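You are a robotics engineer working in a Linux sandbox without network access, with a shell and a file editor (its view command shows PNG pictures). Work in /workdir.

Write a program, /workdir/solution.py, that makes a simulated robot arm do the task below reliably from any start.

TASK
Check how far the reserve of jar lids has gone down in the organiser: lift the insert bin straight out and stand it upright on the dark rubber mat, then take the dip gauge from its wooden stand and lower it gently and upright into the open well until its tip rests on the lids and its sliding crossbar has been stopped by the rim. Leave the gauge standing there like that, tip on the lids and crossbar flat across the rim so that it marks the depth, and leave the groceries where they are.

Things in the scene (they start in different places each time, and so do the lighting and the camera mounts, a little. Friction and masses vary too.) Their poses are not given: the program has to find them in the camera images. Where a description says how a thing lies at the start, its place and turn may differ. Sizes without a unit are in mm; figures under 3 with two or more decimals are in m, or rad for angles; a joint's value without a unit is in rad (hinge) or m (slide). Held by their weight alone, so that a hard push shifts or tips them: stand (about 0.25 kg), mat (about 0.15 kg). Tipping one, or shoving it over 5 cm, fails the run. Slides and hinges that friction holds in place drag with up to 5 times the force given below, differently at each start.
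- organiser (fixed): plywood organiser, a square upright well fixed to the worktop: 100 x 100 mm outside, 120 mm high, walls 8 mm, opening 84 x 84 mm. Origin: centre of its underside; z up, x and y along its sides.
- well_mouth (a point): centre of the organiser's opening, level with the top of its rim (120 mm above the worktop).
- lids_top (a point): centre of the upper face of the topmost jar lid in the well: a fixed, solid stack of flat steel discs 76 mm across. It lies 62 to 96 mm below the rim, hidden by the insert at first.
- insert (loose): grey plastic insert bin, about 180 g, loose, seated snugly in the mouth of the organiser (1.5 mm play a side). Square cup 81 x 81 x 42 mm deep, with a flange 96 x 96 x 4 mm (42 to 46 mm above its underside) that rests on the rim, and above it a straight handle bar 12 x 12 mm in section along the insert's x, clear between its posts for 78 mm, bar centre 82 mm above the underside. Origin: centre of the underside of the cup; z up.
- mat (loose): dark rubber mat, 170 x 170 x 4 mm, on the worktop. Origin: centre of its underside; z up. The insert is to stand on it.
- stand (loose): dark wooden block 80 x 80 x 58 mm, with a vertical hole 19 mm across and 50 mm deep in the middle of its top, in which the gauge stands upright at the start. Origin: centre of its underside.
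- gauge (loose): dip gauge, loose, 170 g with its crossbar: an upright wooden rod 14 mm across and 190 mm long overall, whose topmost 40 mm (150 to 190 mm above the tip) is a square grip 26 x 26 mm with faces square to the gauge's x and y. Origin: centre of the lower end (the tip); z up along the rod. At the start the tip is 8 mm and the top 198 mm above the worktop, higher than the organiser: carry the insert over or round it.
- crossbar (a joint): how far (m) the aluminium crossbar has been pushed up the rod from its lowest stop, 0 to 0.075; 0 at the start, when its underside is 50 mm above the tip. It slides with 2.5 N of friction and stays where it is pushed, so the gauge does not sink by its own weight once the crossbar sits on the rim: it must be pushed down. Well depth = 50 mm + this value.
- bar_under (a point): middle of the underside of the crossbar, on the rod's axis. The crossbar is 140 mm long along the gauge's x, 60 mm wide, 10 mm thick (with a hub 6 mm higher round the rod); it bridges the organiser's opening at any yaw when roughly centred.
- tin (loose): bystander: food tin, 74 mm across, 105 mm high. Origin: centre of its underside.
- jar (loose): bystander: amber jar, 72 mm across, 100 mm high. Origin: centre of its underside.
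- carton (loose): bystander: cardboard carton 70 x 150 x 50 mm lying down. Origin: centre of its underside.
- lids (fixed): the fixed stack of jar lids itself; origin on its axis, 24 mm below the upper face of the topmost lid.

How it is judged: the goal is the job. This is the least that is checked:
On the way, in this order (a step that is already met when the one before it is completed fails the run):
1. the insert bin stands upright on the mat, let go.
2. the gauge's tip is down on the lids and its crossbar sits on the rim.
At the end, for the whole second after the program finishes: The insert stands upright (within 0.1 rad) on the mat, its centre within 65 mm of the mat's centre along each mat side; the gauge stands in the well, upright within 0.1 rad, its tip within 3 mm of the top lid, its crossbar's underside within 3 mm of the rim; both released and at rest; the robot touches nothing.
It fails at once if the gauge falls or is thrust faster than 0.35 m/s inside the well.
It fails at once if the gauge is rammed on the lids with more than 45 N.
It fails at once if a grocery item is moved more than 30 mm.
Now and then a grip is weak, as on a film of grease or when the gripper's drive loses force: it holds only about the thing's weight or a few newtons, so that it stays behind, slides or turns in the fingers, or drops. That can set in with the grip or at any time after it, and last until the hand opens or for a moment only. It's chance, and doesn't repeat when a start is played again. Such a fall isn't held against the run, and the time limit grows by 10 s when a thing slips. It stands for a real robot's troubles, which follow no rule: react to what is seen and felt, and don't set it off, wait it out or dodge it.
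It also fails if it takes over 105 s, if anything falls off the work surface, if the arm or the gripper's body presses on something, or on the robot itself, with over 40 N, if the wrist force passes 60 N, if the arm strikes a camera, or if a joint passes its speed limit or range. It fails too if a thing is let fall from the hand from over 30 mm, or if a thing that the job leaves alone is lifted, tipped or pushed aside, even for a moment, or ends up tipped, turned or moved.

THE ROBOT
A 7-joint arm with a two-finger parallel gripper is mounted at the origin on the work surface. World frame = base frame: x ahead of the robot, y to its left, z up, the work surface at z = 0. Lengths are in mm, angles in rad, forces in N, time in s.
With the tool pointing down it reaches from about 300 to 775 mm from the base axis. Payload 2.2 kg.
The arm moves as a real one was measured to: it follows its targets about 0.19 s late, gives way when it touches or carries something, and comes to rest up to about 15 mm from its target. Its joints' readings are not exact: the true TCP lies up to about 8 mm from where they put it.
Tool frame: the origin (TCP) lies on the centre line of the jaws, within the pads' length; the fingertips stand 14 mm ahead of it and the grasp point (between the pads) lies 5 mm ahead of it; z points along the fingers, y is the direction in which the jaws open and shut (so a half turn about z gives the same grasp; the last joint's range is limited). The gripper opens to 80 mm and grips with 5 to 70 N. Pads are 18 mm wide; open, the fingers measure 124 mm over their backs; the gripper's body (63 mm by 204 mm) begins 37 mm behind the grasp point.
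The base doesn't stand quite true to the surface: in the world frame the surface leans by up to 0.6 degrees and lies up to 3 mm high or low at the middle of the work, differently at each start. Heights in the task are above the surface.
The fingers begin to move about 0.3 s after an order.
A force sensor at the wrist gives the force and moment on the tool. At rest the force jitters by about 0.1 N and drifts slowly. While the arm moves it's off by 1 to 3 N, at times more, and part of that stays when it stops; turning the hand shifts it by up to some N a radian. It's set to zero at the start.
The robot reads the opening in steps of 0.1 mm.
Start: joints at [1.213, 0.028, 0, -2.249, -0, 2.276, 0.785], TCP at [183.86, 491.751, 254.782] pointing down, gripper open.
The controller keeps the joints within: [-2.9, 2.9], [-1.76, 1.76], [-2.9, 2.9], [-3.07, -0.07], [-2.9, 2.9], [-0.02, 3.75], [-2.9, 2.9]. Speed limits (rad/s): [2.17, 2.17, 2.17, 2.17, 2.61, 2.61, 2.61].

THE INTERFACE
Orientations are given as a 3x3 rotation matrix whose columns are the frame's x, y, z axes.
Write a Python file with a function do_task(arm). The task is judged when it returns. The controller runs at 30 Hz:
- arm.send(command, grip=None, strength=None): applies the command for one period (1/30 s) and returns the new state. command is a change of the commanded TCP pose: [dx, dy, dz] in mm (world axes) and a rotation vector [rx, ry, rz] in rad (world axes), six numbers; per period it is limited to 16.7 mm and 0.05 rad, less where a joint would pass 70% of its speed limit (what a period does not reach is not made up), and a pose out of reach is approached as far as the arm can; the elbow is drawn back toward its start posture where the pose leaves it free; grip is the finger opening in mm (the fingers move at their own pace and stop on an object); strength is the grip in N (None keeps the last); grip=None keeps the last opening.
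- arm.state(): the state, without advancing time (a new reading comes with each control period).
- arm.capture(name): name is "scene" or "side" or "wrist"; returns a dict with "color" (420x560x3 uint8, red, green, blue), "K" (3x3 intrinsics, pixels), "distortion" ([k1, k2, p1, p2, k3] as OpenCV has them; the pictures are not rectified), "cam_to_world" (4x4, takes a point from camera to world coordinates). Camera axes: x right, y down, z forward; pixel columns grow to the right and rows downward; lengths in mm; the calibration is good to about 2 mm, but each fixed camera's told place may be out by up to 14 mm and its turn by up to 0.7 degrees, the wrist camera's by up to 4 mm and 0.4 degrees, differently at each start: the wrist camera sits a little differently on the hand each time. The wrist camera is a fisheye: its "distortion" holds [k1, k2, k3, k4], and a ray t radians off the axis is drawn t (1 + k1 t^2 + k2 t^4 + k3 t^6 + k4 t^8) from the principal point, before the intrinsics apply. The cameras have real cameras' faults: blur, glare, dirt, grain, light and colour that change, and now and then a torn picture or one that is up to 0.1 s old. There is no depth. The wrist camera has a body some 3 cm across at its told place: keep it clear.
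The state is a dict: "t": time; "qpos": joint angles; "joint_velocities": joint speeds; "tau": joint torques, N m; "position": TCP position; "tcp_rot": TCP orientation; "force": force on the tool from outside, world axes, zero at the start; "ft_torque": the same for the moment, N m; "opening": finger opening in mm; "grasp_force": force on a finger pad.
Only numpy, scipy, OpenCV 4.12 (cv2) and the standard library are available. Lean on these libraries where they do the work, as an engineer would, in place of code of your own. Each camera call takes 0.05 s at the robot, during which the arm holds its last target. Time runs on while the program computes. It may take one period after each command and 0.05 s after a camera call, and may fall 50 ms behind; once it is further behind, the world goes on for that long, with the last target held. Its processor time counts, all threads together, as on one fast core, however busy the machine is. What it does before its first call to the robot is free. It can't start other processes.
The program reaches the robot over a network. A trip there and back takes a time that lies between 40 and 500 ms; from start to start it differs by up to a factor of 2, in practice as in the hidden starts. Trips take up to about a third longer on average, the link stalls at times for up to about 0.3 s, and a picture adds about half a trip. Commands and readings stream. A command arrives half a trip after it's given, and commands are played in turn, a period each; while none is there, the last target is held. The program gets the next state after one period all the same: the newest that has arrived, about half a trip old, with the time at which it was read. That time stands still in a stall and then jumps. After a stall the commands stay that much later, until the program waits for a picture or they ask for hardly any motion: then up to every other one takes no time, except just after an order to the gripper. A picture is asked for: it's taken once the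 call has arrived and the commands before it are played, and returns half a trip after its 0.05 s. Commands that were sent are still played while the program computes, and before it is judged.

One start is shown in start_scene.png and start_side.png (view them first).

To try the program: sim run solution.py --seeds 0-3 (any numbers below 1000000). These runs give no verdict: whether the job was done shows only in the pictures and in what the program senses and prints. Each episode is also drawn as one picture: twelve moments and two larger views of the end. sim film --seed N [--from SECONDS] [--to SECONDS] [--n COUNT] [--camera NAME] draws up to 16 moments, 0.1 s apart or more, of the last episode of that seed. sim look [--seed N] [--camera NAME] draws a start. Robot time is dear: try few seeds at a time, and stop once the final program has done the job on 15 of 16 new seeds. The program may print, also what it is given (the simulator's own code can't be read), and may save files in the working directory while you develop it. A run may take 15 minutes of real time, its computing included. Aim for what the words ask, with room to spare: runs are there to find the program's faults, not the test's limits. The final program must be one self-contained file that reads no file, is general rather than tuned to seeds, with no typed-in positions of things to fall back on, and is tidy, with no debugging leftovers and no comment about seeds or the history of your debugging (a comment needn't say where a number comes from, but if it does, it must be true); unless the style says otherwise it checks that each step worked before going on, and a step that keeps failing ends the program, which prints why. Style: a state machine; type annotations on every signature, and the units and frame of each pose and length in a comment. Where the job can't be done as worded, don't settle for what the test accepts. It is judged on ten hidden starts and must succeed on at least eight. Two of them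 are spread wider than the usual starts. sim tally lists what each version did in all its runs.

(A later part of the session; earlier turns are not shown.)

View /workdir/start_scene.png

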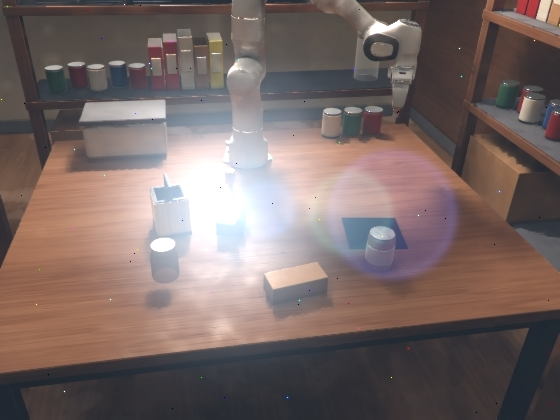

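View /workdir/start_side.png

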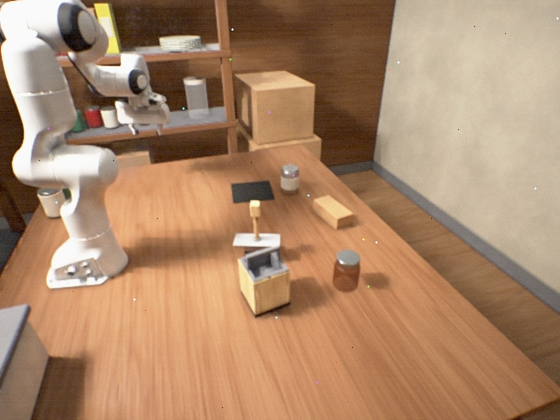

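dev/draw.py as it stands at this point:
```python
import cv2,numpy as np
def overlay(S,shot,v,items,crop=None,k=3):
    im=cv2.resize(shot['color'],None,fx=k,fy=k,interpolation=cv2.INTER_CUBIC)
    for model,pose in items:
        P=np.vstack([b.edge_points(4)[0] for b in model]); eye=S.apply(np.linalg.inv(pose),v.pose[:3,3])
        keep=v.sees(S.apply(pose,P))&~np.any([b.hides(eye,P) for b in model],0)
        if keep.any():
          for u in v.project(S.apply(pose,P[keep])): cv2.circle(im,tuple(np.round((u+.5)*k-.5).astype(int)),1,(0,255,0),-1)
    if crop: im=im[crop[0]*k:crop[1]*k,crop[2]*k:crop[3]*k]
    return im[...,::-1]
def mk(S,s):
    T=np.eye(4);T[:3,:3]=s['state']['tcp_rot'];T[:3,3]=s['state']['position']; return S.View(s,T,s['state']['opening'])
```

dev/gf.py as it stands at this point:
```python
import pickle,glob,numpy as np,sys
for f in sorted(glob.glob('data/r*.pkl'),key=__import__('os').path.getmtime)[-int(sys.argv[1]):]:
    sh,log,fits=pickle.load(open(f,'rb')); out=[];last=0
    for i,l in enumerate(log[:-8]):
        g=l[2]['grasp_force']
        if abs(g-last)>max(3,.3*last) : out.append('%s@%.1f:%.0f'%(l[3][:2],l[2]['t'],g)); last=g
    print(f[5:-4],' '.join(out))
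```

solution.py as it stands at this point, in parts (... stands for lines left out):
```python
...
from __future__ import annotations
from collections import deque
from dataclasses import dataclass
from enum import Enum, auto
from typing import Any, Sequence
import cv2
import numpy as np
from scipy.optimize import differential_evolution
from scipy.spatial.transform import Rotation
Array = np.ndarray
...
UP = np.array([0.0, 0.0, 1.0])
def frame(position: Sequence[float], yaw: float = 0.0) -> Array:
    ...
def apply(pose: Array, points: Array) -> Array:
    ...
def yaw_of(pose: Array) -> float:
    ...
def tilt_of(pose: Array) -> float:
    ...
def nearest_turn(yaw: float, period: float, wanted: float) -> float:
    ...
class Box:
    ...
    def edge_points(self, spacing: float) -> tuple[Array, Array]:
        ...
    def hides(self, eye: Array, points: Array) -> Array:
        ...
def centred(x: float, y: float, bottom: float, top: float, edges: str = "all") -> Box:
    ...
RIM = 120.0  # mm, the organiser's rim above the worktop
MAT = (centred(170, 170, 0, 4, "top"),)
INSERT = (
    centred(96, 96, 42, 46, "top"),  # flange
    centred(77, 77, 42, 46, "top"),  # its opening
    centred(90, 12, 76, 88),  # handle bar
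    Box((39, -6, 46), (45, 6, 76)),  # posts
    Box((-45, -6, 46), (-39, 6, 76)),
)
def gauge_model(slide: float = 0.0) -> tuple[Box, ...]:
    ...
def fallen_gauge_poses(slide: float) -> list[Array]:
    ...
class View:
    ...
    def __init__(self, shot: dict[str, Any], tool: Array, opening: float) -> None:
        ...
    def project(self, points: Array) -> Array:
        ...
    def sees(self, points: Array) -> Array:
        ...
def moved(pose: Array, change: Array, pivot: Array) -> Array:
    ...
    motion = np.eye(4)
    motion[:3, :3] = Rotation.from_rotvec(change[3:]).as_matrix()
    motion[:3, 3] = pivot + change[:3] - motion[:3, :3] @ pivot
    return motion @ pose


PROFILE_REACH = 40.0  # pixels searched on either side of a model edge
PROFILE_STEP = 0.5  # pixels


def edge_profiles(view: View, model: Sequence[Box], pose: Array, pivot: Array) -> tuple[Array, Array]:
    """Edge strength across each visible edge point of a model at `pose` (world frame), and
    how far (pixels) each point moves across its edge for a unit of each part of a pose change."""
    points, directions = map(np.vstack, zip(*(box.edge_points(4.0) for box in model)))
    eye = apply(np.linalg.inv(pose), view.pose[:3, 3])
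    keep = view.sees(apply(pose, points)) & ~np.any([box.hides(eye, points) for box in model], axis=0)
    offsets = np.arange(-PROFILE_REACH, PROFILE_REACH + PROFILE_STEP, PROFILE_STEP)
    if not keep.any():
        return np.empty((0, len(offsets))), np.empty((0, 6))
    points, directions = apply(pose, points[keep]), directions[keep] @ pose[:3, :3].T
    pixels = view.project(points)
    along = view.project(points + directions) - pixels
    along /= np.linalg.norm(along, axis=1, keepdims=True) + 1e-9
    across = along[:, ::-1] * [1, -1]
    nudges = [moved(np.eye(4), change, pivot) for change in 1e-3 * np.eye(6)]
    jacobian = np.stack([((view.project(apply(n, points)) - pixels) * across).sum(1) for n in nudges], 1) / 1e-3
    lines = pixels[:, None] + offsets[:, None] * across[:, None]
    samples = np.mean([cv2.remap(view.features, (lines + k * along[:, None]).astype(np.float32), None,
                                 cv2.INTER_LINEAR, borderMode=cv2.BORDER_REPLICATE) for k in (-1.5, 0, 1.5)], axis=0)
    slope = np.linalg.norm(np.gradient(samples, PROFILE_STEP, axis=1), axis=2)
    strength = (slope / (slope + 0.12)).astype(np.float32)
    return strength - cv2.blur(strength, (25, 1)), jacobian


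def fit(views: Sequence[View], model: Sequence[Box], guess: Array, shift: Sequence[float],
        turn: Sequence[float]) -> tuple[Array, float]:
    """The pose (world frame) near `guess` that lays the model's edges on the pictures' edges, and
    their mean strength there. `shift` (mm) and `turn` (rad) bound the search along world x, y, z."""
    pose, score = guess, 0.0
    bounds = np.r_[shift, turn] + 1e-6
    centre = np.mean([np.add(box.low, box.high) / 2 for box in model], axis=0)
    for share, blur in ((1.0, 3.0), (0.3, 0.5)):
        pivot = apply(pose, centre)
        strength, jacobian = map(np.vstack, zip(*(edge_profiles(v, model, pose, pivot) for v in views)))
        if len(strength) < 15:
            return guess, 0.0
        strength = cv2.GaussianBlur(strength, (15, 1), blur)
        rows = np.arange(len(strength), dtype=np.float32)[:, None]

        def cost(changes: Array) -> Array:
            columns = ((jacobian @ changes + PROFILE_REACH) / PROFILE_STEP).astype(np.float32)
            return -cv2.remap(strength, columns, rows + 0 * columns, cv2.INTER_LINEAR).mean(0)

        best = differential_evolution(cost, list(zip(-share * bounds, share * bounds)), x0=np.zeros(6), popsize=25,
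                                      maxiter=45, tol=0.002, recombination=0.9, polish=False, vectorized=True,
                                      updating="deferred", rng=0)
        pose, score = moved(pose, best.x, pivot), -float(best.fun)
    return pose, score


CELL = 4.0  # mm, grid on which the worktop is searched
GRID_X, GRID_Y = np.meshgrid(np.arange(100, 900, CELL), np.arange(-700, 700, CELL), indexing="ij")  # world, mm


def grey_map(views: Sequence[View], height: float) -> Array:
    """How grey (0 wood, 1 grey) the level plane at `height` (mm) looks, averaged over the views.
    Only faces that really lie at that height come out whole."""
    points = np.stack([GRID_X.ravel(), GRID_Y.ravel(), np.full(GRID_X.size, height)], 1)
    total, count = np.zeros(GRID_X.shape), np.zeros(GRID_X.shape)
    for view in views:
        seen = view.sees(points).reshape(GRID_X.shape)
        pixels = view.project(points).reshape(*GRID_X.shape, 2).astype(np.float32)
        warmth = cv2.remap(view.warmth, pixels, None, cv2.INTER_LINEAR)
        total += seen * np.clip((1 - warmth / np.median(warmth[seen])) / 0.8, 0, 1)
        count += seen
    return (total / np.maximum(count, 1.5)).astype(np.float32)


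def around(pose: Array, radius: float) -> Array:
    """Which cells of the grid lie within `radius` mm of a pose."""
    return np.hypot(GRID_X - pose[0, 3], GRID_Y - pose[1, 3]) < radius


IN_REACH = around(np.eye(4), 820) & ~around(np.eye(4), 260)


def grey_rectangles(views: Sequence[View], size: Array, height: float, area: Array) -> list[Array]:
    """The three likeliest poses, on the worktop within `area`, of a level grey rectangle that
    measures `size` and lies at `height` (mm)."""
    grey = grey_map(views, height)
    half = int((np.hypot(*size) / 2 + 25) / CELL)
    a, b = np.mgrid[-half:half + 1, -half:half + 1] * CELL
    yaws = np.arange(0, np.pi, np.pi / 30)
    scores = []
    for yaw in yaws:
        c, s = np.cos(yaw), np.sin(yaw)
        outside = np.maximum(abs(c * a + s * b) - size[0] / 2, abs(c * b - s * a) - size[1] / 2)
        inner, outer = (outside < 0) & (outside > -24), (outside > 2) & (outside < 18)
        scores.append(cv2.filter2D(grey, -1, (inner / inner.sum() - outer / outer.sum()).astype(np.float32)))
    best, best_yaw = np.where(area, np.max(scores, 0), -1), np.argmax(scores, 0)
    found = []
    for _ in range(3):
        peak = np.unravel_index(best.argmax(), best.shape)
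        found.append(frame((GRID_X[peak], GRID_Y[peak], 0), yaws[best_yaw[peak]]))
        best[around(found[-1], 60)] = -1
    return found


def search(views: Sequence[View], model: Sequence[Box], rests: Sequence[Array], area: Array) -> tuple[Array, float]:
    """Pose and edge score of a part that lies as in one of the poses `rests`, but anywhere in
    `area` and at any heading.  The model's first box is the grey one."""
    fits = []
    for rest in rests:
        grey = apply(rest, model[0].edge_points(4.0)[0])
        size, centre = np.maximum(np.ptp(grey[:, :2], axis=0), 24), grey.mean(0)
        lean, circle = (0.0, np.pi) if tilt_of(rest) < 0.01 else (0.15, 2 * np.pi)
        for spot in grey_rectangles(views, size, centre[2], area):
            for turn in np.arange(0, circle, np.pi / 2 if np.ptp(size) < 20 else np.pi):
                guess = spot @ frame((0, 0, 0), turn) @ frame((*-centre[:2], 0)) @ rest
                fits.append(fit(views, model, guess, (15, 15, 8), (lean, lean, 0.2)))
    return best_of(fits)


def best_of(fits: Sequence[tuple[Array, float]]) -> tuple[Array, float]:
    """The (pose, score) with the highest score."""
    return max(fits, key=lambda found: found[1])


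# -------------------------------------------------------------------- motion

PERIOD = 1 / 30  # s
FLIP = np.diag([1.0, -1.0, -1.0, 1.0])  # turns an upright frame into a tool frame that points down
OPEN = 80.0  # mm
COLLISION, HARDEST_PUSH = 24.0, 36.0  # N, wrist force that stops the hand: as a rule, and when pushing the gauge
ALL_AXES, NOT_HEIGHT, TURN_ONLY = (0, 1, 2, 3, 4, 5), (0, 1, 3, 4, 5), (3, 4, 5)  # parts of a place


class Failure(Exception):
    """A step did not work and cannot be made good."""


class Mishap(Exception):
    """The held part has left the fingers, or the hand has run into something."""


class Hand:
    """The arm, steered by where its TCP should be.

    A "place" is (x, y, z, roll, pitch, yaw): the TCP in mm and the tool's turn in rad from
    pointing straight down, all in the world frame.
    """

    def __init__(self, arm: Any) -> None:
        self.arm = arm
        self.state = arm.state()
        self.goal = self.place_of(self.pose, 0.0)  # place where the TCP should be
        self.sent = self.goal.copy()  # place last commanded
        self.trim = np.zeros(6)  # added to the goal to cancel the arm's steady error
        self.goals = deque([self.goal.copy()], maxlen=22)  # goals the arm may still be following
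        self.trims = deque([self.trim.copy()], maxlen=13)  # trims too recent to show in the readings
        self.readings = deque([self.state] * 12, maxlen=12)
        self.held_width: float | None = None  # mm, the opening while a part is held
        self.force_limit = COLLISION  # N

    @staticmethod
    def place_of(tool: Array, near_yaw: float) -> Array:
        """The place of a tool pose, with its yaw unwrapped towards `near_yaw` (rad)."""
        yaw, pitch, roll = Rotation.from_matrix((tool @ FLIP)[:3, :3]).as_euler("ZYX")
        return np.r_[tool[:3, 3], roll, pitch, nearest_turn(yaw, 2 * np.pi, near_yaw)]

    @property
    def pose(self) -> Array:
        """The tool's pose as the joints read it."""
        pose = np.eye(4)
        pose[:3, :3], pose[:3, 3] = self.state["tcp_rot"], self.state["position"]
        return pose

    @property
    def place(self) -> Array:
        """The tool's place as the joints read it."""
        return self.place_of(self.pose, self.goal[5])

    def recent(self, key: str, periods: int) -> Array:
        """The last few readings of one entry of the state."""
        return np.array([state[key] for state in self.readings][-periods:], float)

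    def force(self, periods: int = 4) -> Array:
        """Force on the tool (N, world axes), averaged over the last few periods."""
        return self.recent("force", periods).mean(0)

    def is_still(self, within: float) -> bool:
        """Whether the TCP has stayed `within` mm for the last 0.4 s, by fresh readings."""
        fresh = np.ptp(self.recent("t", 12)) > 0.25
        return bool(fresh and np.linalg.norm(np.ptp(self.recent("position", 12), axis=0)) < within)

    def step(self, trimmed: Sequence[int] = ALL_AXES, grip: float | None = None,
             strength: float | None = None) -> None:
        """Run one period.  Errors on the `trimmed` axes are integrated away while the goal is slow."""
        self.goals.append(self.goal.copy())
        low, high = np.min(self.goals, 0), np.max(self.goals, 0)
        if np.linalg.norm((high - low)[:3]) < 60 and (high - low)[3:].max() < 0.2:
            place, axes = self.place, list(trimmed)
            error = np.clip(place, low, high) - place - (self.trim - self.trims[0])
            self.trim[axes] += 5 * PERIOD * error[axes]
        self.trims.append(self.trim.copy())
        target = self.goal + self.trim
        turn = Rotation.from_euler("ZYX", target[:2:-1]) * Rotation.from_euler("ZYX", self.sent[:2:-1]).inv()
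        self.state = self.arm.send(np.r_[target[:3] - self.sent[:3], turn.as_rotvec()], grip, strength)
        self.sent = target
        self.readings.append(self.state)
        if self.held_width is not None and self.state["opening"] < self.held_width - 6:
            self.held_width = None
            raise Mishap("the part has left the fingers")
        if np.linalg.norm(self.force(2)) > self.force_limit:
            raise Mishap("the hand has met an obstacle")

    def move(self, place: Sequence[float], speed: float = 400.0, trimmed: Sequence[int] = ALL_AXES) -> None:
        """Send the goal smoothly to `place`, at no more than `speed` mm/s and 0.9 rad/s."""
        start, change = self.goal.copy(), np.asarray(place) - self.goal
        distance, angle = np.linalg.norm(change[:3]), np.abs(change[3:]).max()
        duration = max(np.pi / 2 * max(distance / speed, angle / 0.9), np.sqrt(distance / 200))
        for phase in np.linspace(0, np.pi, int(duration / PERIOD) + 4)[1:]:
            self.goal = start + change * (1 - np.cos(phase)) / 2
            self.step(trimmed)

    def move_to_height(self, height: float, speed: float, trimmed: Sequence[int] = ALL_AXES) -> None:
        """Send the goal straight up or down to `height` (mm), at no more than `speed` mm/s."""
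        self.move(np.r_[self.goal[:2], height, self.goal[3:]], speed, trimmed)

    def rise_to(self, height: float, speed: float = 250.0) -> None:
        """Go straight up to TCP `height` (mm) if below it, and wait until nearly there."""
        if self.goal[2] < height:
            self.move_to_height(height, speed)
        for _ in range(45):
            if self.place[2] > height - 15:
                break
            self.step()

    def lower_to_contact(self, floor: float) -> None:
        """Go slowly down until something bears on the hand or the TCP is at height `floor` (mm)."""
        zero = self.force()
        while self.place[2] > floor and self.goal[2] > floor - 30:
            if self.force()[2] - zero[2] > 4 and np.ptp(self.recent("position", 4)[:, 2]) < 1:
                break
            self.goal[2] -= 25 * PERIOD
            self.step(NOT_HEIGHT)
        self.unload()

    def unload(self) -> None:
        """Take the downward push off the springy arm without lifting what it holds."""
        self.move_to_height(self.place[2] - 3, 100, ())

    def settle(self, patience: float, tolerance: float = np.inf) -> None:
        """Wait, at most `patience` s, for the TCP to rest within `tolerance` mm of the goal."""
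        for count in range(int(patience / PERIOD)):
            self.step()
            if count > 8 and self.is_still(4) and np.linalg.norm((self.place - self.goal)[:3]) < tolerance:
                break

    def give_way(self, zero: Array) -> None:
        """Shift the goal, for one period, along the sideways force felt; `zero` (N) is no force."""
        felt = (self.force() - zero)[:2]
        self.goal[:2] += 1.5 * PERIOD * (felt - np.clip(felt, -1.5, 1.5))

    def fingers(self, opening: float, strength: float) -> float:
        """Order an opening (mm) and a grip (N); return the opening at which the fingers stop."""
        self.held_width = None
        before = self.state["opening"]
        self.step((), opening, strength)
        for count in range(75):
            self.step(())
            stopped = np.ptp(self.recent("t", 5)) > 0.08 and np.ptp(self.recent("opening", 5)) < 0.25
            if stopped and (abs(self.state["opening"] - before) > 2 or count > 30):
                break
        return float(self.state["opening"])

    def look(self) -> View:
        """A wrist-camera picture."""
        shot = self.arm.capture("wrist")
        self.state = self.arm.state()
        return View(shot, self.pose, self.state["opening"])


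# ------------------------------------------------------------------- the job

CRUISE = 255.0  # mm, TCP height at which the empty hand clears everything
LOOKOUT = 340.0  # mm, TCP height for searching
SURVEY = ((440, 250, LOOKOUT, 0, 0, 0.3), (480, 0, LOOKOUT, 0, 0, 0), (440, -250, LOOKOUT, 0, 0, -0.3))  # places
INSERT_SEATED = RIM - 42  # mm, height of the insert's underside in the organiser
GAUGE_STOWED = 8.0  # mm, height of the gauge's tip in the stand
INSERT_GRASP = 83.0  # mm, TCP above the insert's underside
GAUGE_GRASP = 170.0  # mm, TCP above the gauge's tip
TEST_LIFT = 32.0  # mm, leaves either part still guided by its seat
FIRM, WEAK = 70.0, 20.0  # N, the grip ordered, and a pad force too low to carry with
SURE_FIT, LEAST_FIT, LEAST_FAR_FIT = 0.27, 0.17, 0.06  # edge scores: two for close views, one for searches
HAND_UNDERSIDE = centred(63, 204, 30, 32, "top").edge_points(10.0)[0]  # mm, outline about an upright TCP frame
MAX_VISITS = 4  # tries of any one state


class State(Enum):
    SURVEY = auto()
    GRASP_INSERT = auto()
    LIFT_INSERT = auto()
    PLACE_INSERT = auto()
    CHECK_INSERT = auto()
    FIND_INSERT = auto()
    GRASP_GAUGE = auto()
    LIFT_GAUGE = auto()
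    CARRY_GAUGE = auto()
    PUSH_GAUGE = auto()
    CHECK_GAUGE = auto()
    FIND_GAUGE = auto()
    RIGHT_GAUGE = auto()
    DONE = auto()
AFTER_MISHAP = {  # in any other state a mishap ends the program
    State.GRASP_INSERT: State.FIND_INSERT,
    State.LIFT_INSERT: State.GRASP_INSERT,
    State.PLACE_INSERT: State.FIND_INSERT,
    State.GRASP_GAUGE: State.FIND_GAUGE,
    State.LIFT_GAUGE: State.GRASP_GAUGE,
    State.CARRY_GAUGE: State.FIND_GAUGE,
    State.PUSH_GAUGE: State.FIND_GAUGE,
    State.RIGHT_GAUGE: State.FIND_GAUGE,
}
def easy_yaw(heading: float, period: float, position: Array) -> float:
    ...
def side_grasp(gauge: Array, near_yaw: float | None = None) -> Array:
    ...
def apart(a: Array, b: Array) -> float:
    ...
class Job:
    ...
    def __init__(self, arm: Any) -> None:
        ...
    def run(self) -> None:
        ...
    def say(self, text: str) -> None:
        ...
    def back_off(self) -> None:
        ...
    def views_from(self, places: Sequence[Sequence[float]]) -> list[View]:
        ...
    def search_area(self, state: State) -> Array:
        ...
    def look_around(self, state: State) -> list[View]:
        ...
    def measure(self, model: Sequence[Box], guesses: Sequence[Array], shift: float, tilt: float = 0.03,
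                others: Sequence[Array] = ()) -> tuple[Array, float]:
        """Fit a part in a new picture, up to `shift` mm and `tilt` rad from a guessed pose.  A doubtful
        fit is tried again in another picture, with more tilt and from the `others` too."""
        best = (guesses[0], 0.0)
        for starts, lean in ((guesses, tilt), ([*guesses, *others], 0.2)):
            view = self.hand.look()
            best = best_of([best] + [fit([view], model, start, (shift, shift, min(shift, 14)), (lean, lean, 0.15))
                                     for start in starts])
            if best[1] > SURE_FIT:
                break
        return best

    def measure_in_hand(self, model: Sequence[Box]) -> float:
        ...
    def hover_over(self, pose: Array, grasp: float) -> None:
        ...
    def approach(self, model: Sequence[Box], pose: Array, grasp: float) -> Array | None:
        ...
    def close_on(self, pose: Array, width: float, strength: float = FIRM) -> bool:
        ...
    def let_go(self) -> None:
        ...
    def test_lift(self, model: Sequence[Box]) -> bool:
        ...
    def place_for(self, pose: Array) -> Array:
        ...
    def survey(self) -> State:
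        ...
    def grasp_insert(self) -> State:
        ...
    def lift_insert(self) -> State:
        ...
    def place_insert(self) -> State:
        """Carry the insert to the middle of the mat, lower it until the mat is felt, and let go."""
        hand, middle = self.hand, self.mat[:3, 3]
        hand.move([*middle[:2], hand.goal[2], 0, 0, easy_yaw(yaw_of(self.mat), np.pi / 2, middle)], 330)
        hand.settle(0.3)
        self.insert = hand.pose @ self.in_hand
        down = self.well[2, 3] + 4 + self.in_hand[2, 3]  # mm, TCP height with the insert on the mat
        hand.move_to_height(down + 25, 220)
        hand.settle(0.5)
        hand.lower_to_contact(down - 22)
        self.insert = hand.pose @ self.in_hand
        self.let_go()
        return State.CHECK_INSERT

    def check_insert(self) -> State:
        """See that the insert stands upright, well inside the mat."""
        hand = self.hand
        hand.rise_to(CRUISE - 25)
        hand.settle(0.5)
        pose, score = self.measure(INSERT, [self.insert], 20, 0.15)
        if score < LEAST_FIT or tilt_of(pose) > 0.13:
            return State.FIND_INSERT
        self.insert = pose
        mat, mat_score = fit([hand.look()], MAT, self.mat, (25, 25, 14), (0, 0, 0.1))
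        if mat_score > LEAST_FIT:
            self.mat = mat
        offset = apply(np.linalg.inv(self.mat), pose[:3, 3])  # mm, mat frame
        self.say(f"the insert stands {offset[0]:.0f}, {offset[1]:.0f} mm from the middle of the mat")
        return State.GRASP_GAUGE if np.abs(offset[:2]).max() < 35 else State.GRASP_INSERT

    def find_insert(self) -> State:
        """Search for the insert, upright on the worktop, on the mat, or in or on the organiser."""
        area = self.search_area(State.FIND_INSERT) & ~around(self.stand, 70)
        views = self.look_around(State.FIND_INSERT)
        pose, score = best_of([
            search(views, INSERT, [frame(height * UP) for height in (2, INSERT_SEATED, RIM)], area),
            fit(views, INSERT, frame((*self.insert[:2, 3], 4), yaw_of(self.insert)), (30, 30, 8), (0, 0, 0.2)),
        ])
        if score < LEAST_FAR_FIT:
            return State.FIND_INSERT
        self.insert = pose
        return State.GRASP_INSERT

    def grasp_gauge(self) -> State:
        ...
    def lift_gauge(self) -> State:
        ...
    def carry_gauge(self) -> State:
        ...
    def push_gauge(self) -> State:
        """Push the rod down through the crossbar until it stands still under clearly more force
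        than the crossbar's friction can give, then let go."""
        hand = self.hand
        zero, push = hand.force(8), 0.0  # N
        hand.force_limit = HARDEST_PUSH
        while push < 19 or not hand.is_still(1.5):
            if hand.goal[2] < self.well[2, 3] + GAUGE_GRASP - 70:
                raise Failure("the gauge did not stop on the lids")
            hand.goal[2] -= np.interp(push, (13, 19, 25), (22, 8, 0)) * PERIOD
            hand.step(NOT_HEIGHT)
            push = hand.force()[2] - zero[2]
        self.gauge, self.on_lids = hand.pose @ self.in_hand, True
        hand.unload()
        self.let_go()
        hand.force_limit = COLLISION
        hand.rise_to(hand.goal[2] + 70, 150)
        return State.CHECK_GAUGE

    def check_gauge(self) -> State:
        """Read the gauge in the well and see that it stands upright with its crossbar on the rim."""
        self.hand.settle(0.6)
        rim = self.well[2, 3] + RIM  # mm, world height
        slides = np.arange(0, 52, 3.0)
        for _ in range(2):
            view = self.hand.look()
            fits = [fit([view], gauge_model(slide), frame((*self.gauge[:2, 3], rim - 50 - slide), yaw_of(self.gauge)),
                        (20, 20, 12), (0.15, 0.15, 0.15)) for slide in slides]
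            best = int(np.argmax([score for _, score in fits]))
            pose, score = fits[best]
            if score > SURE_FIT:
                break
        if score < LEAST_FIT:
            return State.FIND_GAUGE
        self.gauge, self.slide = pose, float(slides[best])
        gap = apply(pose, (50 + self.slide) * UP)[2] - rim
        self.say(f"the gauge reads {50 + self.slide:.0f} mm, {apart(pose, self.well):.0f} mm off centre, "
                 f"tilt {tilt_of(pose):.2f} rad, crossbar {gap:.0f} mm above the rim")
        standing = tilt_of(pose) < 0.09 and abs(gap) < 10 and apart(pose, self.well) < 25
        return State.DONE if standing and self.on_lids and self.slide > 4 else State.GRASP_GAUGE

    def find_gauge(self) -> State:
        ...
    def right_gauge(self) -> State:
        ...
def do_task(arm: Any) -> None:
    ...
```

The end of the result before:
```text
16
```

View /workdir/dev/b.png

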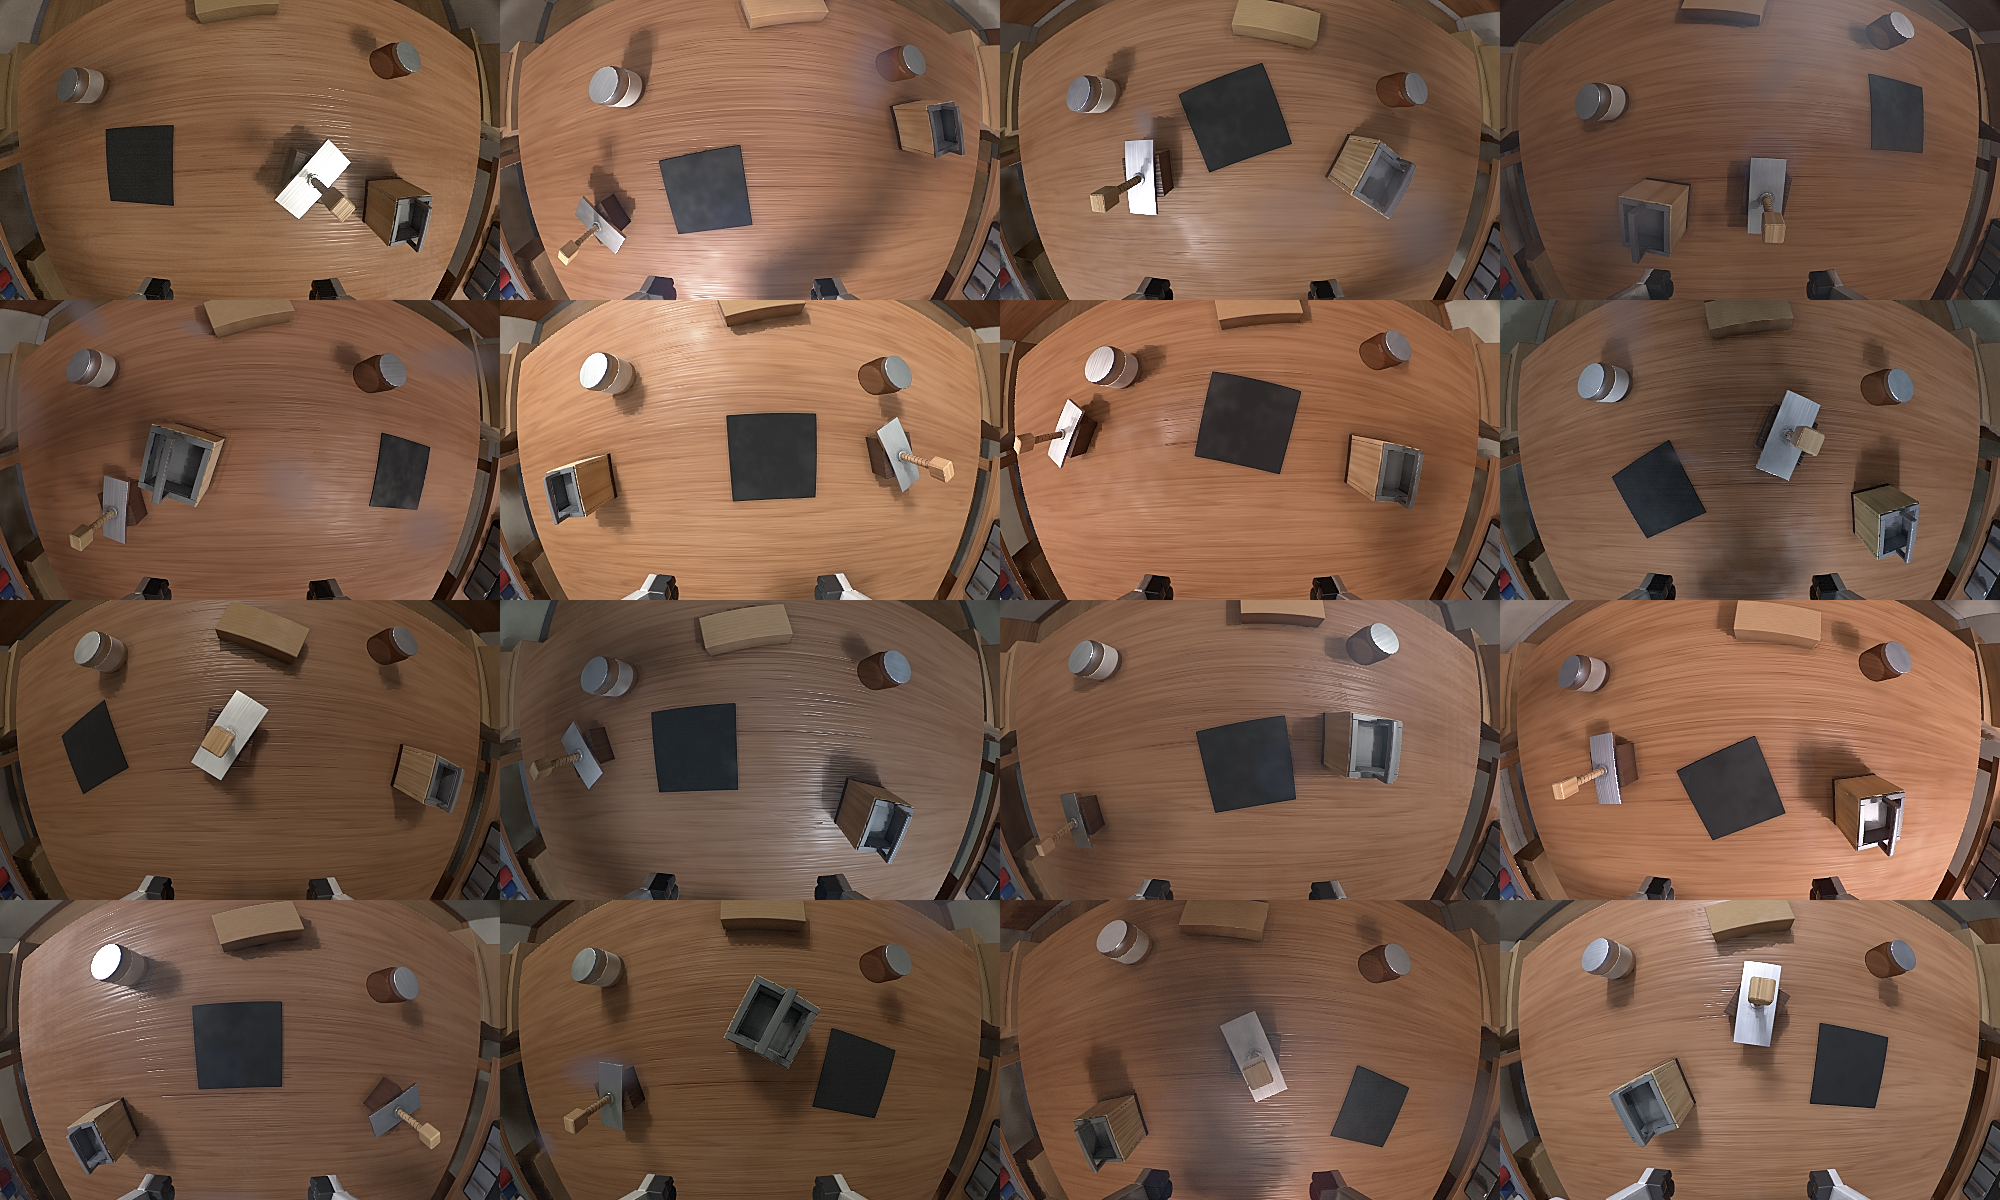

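```bash
cd /workdir; cp solution.py dev/old.py; python3 - <<'EOF'
s=open('solution.py').read()
def rep(a,b):
    global s
    assert s.count(a)==1,(a,s.count(a)); s=s.replace(a,b)
def between(a,b,new):
    global s
    i=s.index(a); j=s.index(b,i); s=s[:i]+new+s[j:]
between("def grey_map(","def around(",'''def edge_map(views: Sequence[View], height: float) -> Array:
    """Edges on the level plane at `height` (mm), averaged over the views, so that only those which
    really lie at that height add up.  Each cell holds strength * exp(2i * direction of the gradient)."""
    points = np.stack([GRID_X.ravel(), GRID_Y.ravel(), np.full(GRID_X.size, height)], 1)
    total, count = np.zeros(GRID_X.shape, complex), np.zeros(GRID_X.shape)
    for view in views:
        seen = view.sees(points).reshape(GRID_X.shape)
        pixels = view.project(points).reshape(*GRID_X.shape, 2).astype(np.float32)
        plane = cv2.remap(view.features, pixels, None, cv2.INTER_LINEAR, borderMode=cv2.BORDER_REPLICATE)
        slope = cv2.Scharr(plane, -1, 0, 1, scale=1 / 32) + 1j * cv2.Scharr(plane, -1, 1, 0, scale=1 / 32)
        power = (np.abs(slope) ** 2).sum(2)
        usual = cv2.blur(np.sqrt(power), (25, 25))
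        total += seen * (slope ** 2).sum(2) / (power + (0.02 + 1.5 * usual) ** 2)
        count += seen
    return total / np.maximum(count, 1.5)


''')
between("def grey_rectangles(","    best, best_yaw =",'''def rectangles(views: Sequence[View], size: Array, height: float, area: Array) -> list[Array]:
    """The three likeliest poses, on the worktop within `area`, of a level rectangle that measures
    `size` and lies at `height` (mm)."""
    edges = edge_map(views, height)
    half = int((np.hypot(*size) / 2 + 15) / CELL)
    a, b = np.mgrid[-half:half + 1, -half:half + 1] * CELL
    yaws = np.arange(0, np.pi / 2 if np.ptp(size) < 1 else np.pi, np.pi / 30)
    scores = []
    for yaw in yaws:
        c, s = np.cos(yaw), np.sin(yaw)
        past_end, past_side = abs(c * a + s * b) - size[0] / 2, abs(c * b - s * a) - size[1] / 2
        ends, sides = np.exp(-(past_end / 6) ** 2) * (past_side < 0), np.exp(-(past_side / 6) ** 2) * (past_end < 0)
        outline = ends / ends.sum() - sides / sides.sum()  # wood grain counts for one pair and against the other
        scores.append(cv2.filter2D((edges * np.exp(-2j * yaw)).real.astype(np.float32), -1, outline))
''')
rep("in grey_rectangles(","in rectangles(")
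rep("    strength = (slope / (slope + 0.12)).astype(np.float32)\n","    strength = (slope / (slope + 0.015 + 1.5 * slope.mean(1, keepdims=True))).astype(np.float32)\n")
open('solution.py','w').write(s)
EOF
cd dev; cat > bench.py <<'EOF'
import pickle,glob,sys,time,os; sys.path.insert(0,'/workdir'); import importlib
from draw import *
from multiprocessing import Pool
cv2.setNumThreads(1)
S=importlib.import_module(sys.argv[1]); AUG=int(sys.argv[2])
np.set_printoptions(precision=0,suppress=True)
def aug(s,rng,c):
    if not AUG: return s
    im=s['color'].astype(np.float32)/255; y,x=np.mgrid[:420,:560]
    c=c+rng.normal(0,25,2); r=np.hypot(x-c[0],y-c[1])[...,None]
    im=cv2.GaussianBlur(im,(0,0),1.0)**2.2+(.02+.35*np.exp(-r/60))*np.array([.9,.95,1.1])
    c=c+rng.normal(0,70,2); im+=(np.hypot(x-c[0],y-c[1])<60)[...,None]*np.array([.015,0,.04])
    im=np.clip(im,0,1)**(1/2.2)+rng.normal(0,.012,im.shape)
    return {**s,'color':np.clip(im*255,0,255).astype(np.uint8)}
bo=S.best_of; last=[]
def b2(f):
    global last; last=f; return bo(f)
S.best_of=b2
def rep():
    p,s=bo(last); k=[x[1] for x in last].index(s)*3//len(last); return (*p[:2,3],s,max([x[1] for x in last if S.apart(x[0],p)>40]+[0]),k)
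def one(f):
    rng=np.random.default_rng(int(f[6:11])); c=np.array([rng.uniform(150,400),rng.uniform(100,260)])
    sh,log,fits=pickle.load(open(f,'rb')); V=[mk(S,aug(s,rng,c)) for s in sh[:3]]
    m,_=S.search(V,S.MAT,[np.eye(4)],S.IN_REACH); a=rep(); area=S.IN_REACH&~S.around(m,110)
    i,_=S.search(V,S.INSERT,[S.frame(78*S.UP)],area); b=rep(); area&=~S.around(i,90)
    g,_=S.search(V,S.gauge_model(),[S.frame(8*S.UP)],area); c=rep()
    return np.array([a,b,c])
if __name__=='__main__':
    F=sorted(glob.glob('data/[rs]*.pkl')); R=np.array(Pool(4).map(one,F)); np.save(f'b_{sys.argv[1]}_{AUG}.npy',R)
    G=np.load('b_solution_0.npy'); bad=np.linalg.norm(R[...,:2]-G[...,:2],axis=2)>20
    print(sys.argv[1:],len(F),'wrong',bad.sum(0),[F[i][5:-4] for i in np.where(bad.any(1))[0]])
    for k in range(3):
        ok=~bad[:,k]; print('  true min %.2f med %.2f  false max %.2f  min ratio %.2f'%(R[ok,k,2].min(),np.median(R[ok,k,2]),R[ok,k,3].max(),(R[ok,k,2]/R[ok,k,3]).min()),'rank',np.bincount(R[ok,k,4].astype(int)))
EOF
export OPENBLAS_NUM_THREADS=1; python3 bench.py solution 0; python3 bench.py old 0; python3 bench.py solution 1; python3 bench.py old 1
```

```text
['solution', '0'] 44 wrong [0 0 0] []
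  true min 0.23 med 0.30  false max 0.22  min ratio 1.38 rank [44]
  true min 0.11 med 0.15  false max 0.09  min ratio 1.44 rank [44]
  true min 0.17 med 0.22  false max 0.15  min ratio 1.62 rank [43  0  1]
['old', '0'] 44 wrong [0 0 1] ['r23020_19953']
  true min 0.23 med 0.30  false max 0.20  min ratio 1.40 rank [44]
  true min 0.10 med 0.15  false max 0.08  min ratio 1.94 rank [44]
  true min 0.16 med 0.22  false max 0.13  min ratio 1.61 rank [39  4]
['solution', '1'] 44 wrong [0 0 1] ['r21413_13609']
  true min 0.17 med 0.25  false max 0.19  min ratio 1.39 rank [44]
  true min 0.07 med 0.11  false max 0.08  min ratio 1.02 rank [44]
  true min 0.13 med 0.18  false max 0.15  min ratio 1.07 rank [43]
['old', '1'] 44 wrong [ 0  0 14] ['r21328_10887', 'r21336_10888', 'r21411_13526', 'r21804_21747', 'r22007_29250', 'r22068_31994', 'r22070_31997', 'r22272_7536', 'r23020_19953', 's23076_23794', 's23088_24445', 's23091_24454', 's23103_25047', 's23121_25752']
  true min 0.14 med 0.23  false max 0.17  min ratio 1.45 rank [43  1]
  true min 0.04 med 0.09  false max 0.06  min ratio 1.12 rank [42  2]
  true min 0.10 med 0.16  false max 0.14  min ratio 1.01 rank [19  5  6]
```

```bash
cd /workdir; python3 - <<'EOF'
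s=open('solution.py').read()
def rep(a,b,n=1):
    global s
    assert s.count(a)==n,(a,s.count(a)); s=s.replace(a,b)
rep("def fit(views: Sequence[View], model","def fit(view: View, model")
rep("lays the model's edges on the pictures' edges","lays the model's edges on the picture's edges")
rep("map(np.vstack, zip(*(edge_profiles(v, model, pose, pivot) for v in views)))","edge_profiles(view, model, pose, pivot)")
rep("fit([view], ","fit(view, ",2)
rep("fit([hand.look()], ","fit(hand.look(), ")
rep("                fits.append(fit(views, model, guess, (15, 15, 8), (lean, lean, 0.2)))","                fits.append(fit_from_afar(views, model, guess, 15, lean))")
rep("            fit(views, INSERT, frame((*self.insert[:2, 3], 4), yaw_of(self.insert)), (30, 30, 8), (0, 0, 0.2)),\n","")
rep('''        pose, score = best_of([
            search(views, INSERT, [frame(height * UP) for height in (2, INSERT_SEATED, RIM)], area),
        ])
''','''        pose, score = search(views, INSERT, [frame(height * UP) for height in (2, INSERT_SEATED, RIM)], area)
''')
rep('''        self.insert = hand.pose @ self.in_hand
        down =''','''        down =''')
rep("def search(",'''def fit_from_afar(views: Sequence[View], model: Sequence[Box], guess: Array, lean: float) -> tuple[Array, float]:
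    """Fit in the two nearest views, tilting by up to `lean` rad: the better pose and the mean score."""
    nearest = sorted(views, key=lambda view: np.linalg.norm(view.pose[:3, 3] - guess[:3, 3]))[:2]
    fits = [fit(view, model, guess, (15, 15, 6), (lean, lean, 0.15)) for view in nearest]
    return best_of(fits)[0], float(np.mean([score for _, score in fits]))


def search(''')
rep("guess, 15, lean))","guess, lean))")
open('solution.py','w').write(s)
EOF
cd dev; export OPENBLAS_NUM_THREADS=1; cp b_solution_0.npy gt.npy; sed -i "s/G=np.load('b_solution_0.npy')/G=np.load('gt.npy')/" bench.py; python3 bench.py solution 0;  python3 bench.py solution 1
cat > bench2.py <<'EOF'
import sys; sys.argv=['','solution',sys.argv[1]]
from bench import *
def one(f):
    rng=np.random.default_rng(int(f[6:11])); c=np.array([rng.uniform(200,350),rng.uniform(150,260)])
    sh,log,fits=pickle.load(open(f,'rb')); out=[]
    if not any(l[3]=='CHECK_GAUGE' for l in log) or any('FIND' in l[3] for l in log): return []
    for i,m,p in fits:
        v=mk(S,aug(sh[i],rng,c)); ins=len(m)==5; M=S.INSERT if ins else [S.Box(*b) for b in m]
        far=(np.linalg.inv(v.tool)@p)[2,3]>(150 if ins else 228); held=v.hand[1].low[1]<20
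        sft=25 if far else 12; d=rng.uniform(-.6,.6,3)*[sft,sft,10]
        g=S.moved(S.frame(p[:3,3],S.yaw_of(p)),np.r_[d,0,0,rng.uniform(-.08,.08)],p[:3,3]); B=((sft,sft,min(14,sft)),(.03,.03,.15))
        q,s=S.fit(v,M,g,*B); z=83 if ins else 170
        w=S.fit(v,M,g@S.frame((0,0,0),np.pi/2),*B)[1]; o=S.fit(v,M,S.frame((60,70,0))@g,*B)[1]
        out.append((ins,held,np.linalg.norm(S.apply(q,z*S.UP)-S.apply(p,z*S.UP)),s,w,o))
    return out
if __name__=='__main__':
    R=np.array(sum(Pool(4).map(one,sorted(glob.glob('data/r*.pkl'))),[])); np.set_printoptions(precision=2)
    for ins in (1,0):
      for h in (0,1):
        r=R[(R[:,0]==ins)&(R[:,1]==h)]; print('ins' if ins else 'gauge','held' if h else 'free',len(r),'err',np.percentile(r[:,2],[50,90,97,100]),'true',np.percentile(r[:,3],[0,5,50]),'turned',np.percentile(r[:,4],[50,100]),'off',np.percentile(r[:,5],[50,100]),'turned wins',(r[:,4]>r[:,3]).sum())
EOF
python3 bench2.py 0; python3 bench2.py 1
```

```text
['solution', '0'] 44 wrong [0 0 1] ['r22789_14220']
  true min 0.43 med 0.49  false max 0.25  min ratio 1.94 rank [44]
  true min 0.18 med 0.24  false max 0.13  min ratio 1.78 rank [44]
  true min 0.29 med 0.37  false max 0.28  min ratio 1.25 rank [43]
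['solution', '1'] 44 wrong [0 0 1] ['s23104_25103']
  true min 0.34 med 0.39  false max 0.19  min ratio 1.84 rank [44]
  true min 0.11 med 0.16  false max 0.10  min ratio 1.42 rank [44]
  true min 0.22 med 0.29  false max 0.26  min ratio 1.15 rank [43]
ins free 56 err [ 0.91  2.13  2.47 10.73] true [0.28 0.29 0.36] turned [0.23 0.26] off [0.06 0.13] turned wins 0
ins held 18 err [ 0.36  1.23  8.35 15.6 ] true [0.23 0.24 0.35] turned [0.22 0.25] off [0.07 0.1 ] turned wins 0
gauge free 46 err [ 0.78  2.03 19.89 28.32] true [0.19 0.36 0.4 ] turned [0.12 0.19] off [0.12 0.17] turned wins 0
gauge held 26 err [ 0.48  2.92 11.1  12.09] true [0.41 0.42 0.44] turned [0.07 0.11] off [0.06 0.15] turned wins 0
ins free 56 err [ 1.18  2.8   3.65 35.69] true [0.11 0.16 0.23] turned [0.15 0.2 ] off [0.05 0.1 ] turned wins 1
ins held 18 err [0.71 2.63 7.21 9.8 ] true [0.12 0.14 0.2 ] turned [0.14 0.2 ] off [0.05 0.08] turned wins 0
gauge free 46 err [1.51 3.68 5.86 7.5 ] true [0.24 0.28 0.32] turned [0.1  0.14] off [0.1  0.15] turned wins 0
gauge held 26 err [ 1.13  7.94 12.12 12.95] true [0.25 0.26 0.33] turned [0.06 0.08] off [0.06 0.11] turned wins 0
```

```bash
cd /workdir/dev; export OPENBLAS_NUM_THREADS=1; python3 - <<'EOF'
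import numpy as np,glob,pickle
F=sorted(glob.glob('data/[rs]*.pkl')); G=np.load('gt.npy');R=np.load('b_solution_0.npy');A=np.load('b_solution_1.npy');O=np.load('b_old_0.npy')
np.set_printoptions(precision=2,suppress=True)
for n in ('r22789_14220','s23104_25103'):
    i=F.index(f'data/{n}.pkl'); print(n,G[i,2],R[i,2],A[i,2],O[i,2])
print([f[2][:3,3] for f in pickle.load(open('data/r22789_14220.pkl','rb'))[2] if len(f[1])==3][:2])
EOF
sed -i 's/^        out.append((ins/        e=np.linalg.norm(S.apply(q,z*S.UP)-S.apply(p,z*S.UP))\n        if e>6: print(f,i,ins,held,far,d,S.apply(q,z*S.UP)-S.apply(p,z*S.UP),round(s,2),round(S.fit(v,M,p,(3,3,3),(.01,.01,.02))[1],2),round(S.tilt_of(p),2))\n&/' bench2.py; python3 bench2.py 0 | grep data;  python3 bench2.py 1 | grep data
```

```text
r22789_14220 [ 477.37 -404.5     0.17    0.09    2.  ] [806.76   4.11   0.28   0.28   1.  ] [ 465.07 -403.23    0.29    0.25    0.  ] [ 477.57 -402.17    0.22    0.08    0.  ]
s23104_25103 [399.75 410.56   0.23   0.08   0.  ] [409.   406.69   0.31   0.25   0.  ] [814.44 -66.17   0.23   0.21   1.  ] [399.36 410.44   0.21   0.07   0.  ]
[array([ 462.3 , -397.25,   18.8 ]), array([ 464.2 , -396.75,   18.11])]
data/r21328_10889.pkl 6 True False True [14. -8. -6.] [ -3. -10.  -1.] 0.3 0.34 0.02
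data/r21328_10889.pkl 8 False False True [ 9.  5. -2.] [2. 7. 0.] 0.43 0.33 0.05
data/r21213_7176.pkl 5 True True False [7. 7. 4.] [ 5. 15.  1.] 0.23 0.34 0.06
data/r21215_7173.pkl 11 False False True [5. 8. 3.] [ 24. -11.   1.] 0.19 0.42 0.02
data/r21986_29246.pkl 11 False True False [ 3. -7. -1.] [-8.  7.  1.] 0.43 0.37 0.09
data/r22067_32053.pkl 10 False True False [ 3.  0. -4.] [-6. 11. -0.] 0.44 0.36 0.1
data/r22085_454.pkl 8 False False True [ 14. -10.   2.] [28.  2.  5.] 0.22 0.38 0.02
data/r21328_10887.pkl 8 False False True [13. 11.  2.] [-3.  2. -5.] 0.31 0.31 0.02
data/r21986_29246.pkl 10 False True False [3. 4. 3.] [ 7. -3. -3.] 0.29 0.32 0.04
data/r21986_29246.pkl 11 False True False [ 3.  1. -5.] [-10.   7.  -0.] 0.32 0.27 0.09
data/r21328_10889.pkl 8 False False True [13. 11.  2.] [ 1.  7. -1.] 0.36 0.28 0.05
data/r22070_31997.pkl 6 True False True [ 8. 10.  1.] [36.  1. -3.] 0.11 0.16 0.03
data/r22085_454.pkl 10 False True False [-3. -0.  5.] [ 7.  1. -2.] 0.25 0.27 0.05
data/r21413_13609.pkl 5 True True False [ 6. -5. -6.] [9. 3. 0.] 0.15 0.2 0.03
data/r22067_32053.pkl 10 False True False [4. 4. 4.] [-7. 11. -1.] 0.33 0.26 0.1
```

```bash
cd /workdir/dev; export OPENBLAS_NUM_THREADS=1; cat > bench3.py <<'EOF'
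import sys; sys.argv=['','solution',sys.argv[1]]
from bench import *
from scipy.optimize import differential_evolution as DE
def fit(view,model,guess,shift,turn,stages,strat,pop,it):
    pose=guess; bounds=np.r_[shift,turn]+1e-6
    centre=np.mean([np.add(b.low,b.high)/2 for b in model],0)
    for n,(share,blur) in enumerate(stages):
        pivot=S.apply(pose,centre); st,J=S.edge_profiles(view,model,pose,pivot)
        st=cv2.GaussianBlur(st,(0,1),blur) if 0 else cv2.GaussianBlur(st,(31,1),blur); rows=np.arange(len(st),dtype=np.float32)[:,None]; J=J.astype(np.float32)
        def cost(c):
            col=(J@c.astype(np.float32)+40)*2
            return -cv2.remap(st,col,rows+0*col,cv2.INTER_LINEAR).mean(0)
        b=bounds*share
        r=DE(cost,list(zip(-b,b)),x0=np.zeros(6),popsize=pop,maxiter=it,tol=.002,recombination=.9,polish=False,vectorized=True,updating='deferred',rng=n,strategy=strat)
        pose=S.moved(pose,r.x,pivot)
    return pose,-r.fun
h=np.array([1,1,1,.2,.2,1])
VAR={'cur':([(1,3),(.3,.5)],'best1bin',25,45),
 'rtb':([(1,3),(.3,.5)],'randtobest1bin',25,45),
 'lvl':([(h,4),(1,3),(.3,.5)],'best1bin',20,30),
 'lvl rtb':([(h,4),(np.array([.5,.5,.5,1,1,.5]),2.5),(.3,.5)],'randtobest1bin',20,30),
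 'lvl2':([(h,4),(np.array([.5,.5,.5,1,1,.5]),2.5),(.3,.5)],'best1bin',20,30),
 'big':([(1,3),(.3,.5)],'best1bin',60,30),}
def one(f):
    rng=np.random.default_rng(int(f[6:11])); c=np.array([rng.uniform(200,350),rng.uniform(150,260)])
    sh,log,fits=pickle.load(open(f,'rb')); out=[]
    if not any(l[3]=='CHECK_GAUGE' for l in log) or any('FIND' in l[3] for l in log): return []
    for i,m,p in fits:
        v=mk(S,aug(sh[i],rng,c)); ins=len(m)==5; M=S.INSERT if ins else [S.Box(*b) for b in m]
        far=(np.linalg.inv(v.tool)@p)[2,3]>(150 if ins else 228); held=v.hand[1].low[1]<20
        sft=25 if far else 12; d=rng.uniform(-.6,.6,3)*[sft,sft,10]*(.6 if held else 1); t=.15 if held else .03
        g=S.moved(S.frame(p[:3,3],S.yaw_of(p)),np.r_[d,0,0,rng.uniform(-.08,.08)],p[:3,3]); B=((sft,sft,min(14,sft)),(t,t,.15))
        z=83 if ins else 170; r=[];T=[]
        for a in VAR.values(): t0=time.process_time(); r.append(fit(v,M,g,*B,*a)); T.append(time.process_time()-t0)
        b=max(r,key=lambda x:x[1])
        out.append([[np.linalg.norm(S.apply(q,z*S.UP)-S.apply(b[0],z*S.UP)),b[1]-s,t,held*S.tilt_of(q)] for (q,s),t in zip(r,T)])
    return out
if __name__=='__main__':
    R=np.array(sum(Pool(4).map(one,sorted(glob.glob('data/r*.pkl'))),[])); np.set_printoptions(precision=3)
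    for k,n in enumerate(VAR): print(n,len(R),'>3mm',(R[:,k,0]>3).sum(),'>6',(R[:,k,0]>6).sum(),'loss',R[:,k,1].mean().round(4),'t',R[:,k,2].mean().round(2),'tilt',np.sort(R[:,k,3])[-4:])
EOF
python3 bench3.py 0; python3 bench3.py 1
```

```text
cur 146 >3mm 4 >6 4 loss 0.0053 t 0.16 tilt [0.05  0.053 0.112 0.113]
rtb 146 >3mm 2 >6 2 loss 0.0043 t 0.17 tilt [0.047 0.048 0.049 0.05 ]
lvl 146 >3mm 0 >6 0 loss 0.0015 t 0.19 tilt [0.049 0.049 0.05  0.054]
lvl rtb 146 >3mm 1 >6 1 loss 0.0019 t 0.19 tilt [0.046 0.046 0.046 0.052]
lvl2 146 >3mm 1 >6 1 loss 0.0019 t 0.18 tilt [0.045 0.048 0.049 0.055]
big 146 >3mm 3 >6 3 loss 0.005 t 0.34 tilt [0.049 0.051 0.063 0.086]
cur 146 >3mm 10 >6 8 loss 0.0056 t 0.17 tilt [0.101 0.108 0.119 0.139]
rtb 146 >3mm 2 >6 0 loss 0.0027 t 0.19 tilt [0.06  0.07  0.091 0.098]
lvl 146 >3mm 4 >6 4 loss 0.0029 t 0.21 tilt [0.06  0.069 0.084 0.113]
lvl rtb 146 >3mm 6 >6 5 loss 0.0039 t 0.21 tilt [0.057 0.06  0.072 0.099]
lvl2 146 >3mm 4 >6 4 loss 0.003 t 0.2 tilt [0.058 0.062 0.098 0.104]
big 146 >3mm 4 >6 3 loss 0.0027 t 0.37 tilt [0.068 0.1   0.111 0.115]
```

```bash
cd /workdir; python3 - <<'EOF'
s=open('solution.py').read()
def rep(a,b,n=1):
    global s
    assert s.count(a)==n,(a,s.count(a)); s=s.replace(a,b)
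def between(a,b,new):
    global s
    i=s.index(a); j=s.index(b,i); s=s[:i]+new+s[j:]
between("    for share, blur in ((1.0","    return pose, score",'''    for share, blur in FIT_STAGES:
        pivot = apply(pose, centre)
        strength, jacobian = edge_profiles(view, model, pose, pivot)
        if len(strength) < 15:
            return guess, 0.0
        strength = cv2.GaussianBlur(strength, (31, 1), blur / PROFILE_STEP)
        rows = np.arange(len(strength), dtype=np.float32)[:, None]

        def cost(changes: Array) -> Array:
            columns = ((jacobian @ changes + PROFILE_REACH) / PROFILE_STEP).astype(np.float32)
            return -cv2.remap(strength, columns, rows + np.zeros_like(columns), cv2.INTER_LINEAR).mean(0)

        best = differential_evolution(cost, list(zip(-bounds * share, bounds * share)), x0=np.zeros(6), popsize=20,
                                      strategy="randtobest1bin", maxiter=30, tol=0.002, recombination=0.9,
                                      polish=False, vectorized=True, updating="deferred", rng=0)
        pose, score = moved(pose, best.x, pivot), -float(best.fun)
''')
rep("PROFILE_STEP = 0.5  # pixels\n","PROFILE_STEP = 0.5  # pixels\nFIT_STAGES = (((1, 1, 1, 0.2, 0.2, 1), 2.0), (0.8, 1.5), (0.3, 0.25))  # share of the bounds searched, blur in pixels\n")
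between("def fit_from_afar(","def search(",'''def fit_from_afar(views: Sequence[View], model: Sequence[Box], guess: Array, lean: float) -> tuple[Array, float]:
    """Fit in the two nearest views, tilting by up to `lean` rad.  Returns the better pose and the
    mean score, which is up to halved where the model's grey first box looks like wood or cardboard."""
    face = model[0].edge_points(4.0)[0]
    face = 0.8 * face + 0.2 * face.mean(0)
    fits = []
    for view in sorted(views, key=lambda view: np.linalg.norm(view.pose[:3, 3] - guess[:3, 3]))[:2]:
        pose, score = fit(view, model, guess, (15, 15, 6), (lean, lean, 0.15))
        warmth = cv2.remap(view.warmth, view.project(apply(pose, face))[None].astype(np.float32), None,
                           cv2.INTER_LINEAR, borderMode=cv2.BORDER_REPLICATE)
        fits.append((pose, score * np.interp(np.median(warmth) / np.median(view.warmth), (0.5, 1.0), (1.0, 0.5))))
    return best_of(fits)[0], float(np.mean([score for _, score in fits]))


''')
open('solution.py','w').write(s)
EOF
cd dev; export OPENBLAS_NUM_THREADS=1; python3 bench.py solution 0;  python3 bench.py solution 1; cat > bench4.py <<'EOF'
import sys; sys.argv=['','solution','0']
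from bench import *
def one(f):
    sh,log,fits=pickle.load(open(f,'rb')); out=[]
    if not any(l[3]=='CHECK_GAUGE' for l in log) or any('FIND' in l[3] for l in log): return []
    for i,m,p in fits:
        if len(m)==5 or m[0][0][2]!=50: continue
        v=mk(S,sh[i]); M=S.gauge_model(); held=v.hand[1].low[1]<20
        q,s=S.fit(v,M,S.frame(p[:3,3],S.yaw_of(p)),(12,12,10),(.1,.1,.1)); a=S.frame((0,0,0),S.yaw_of(v.tool))[:3,:3].T@q[:3,2]
        out.append((held,*a[:2]))
    return out
if __name__=='__main__':
    R=np.array(sum(Pool(4).map(one,sorted(glob.glob('data/r*.pkl'))),[])); np.set_printoptions(precision=3)
    for h in (0,1): r=R[R[:,0]==h,1:]; print(h,r.mean(0),r.std(0),abs(r).max(0))
EOF
python3 bench4.py
```

```text
['solution', '0'] 44 wrong [0 0 0] []
  true min 0.43 med 0.49  false max 0.22  min ratio 2.12 rank [44]
  true min 0.20 med 0.24  false max 0.11  min ratio 2.03 rank [44]
  true min 0.23 med 0.37  false max 0.21  min ratio 1.40 rank [43  0  1]
['solution', '1'] 44 wrong [0 0 0] []
  true min 0.34 med 0.39  false max 0.17  min ratio 2.31 rank [44]
  true min 0.10 med 0.16  false max 0.09  min ratio 1.54 rank [44]
  true min 0.20 med 0.29  false max 0.14  min ratio 1.69 rank [44]
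0 [-0.024  0.008] [0.01  0.007] [0.044 0.023]
1 [-0.028 -0.001] [0.015 0.009] [0.052 0.024]
```

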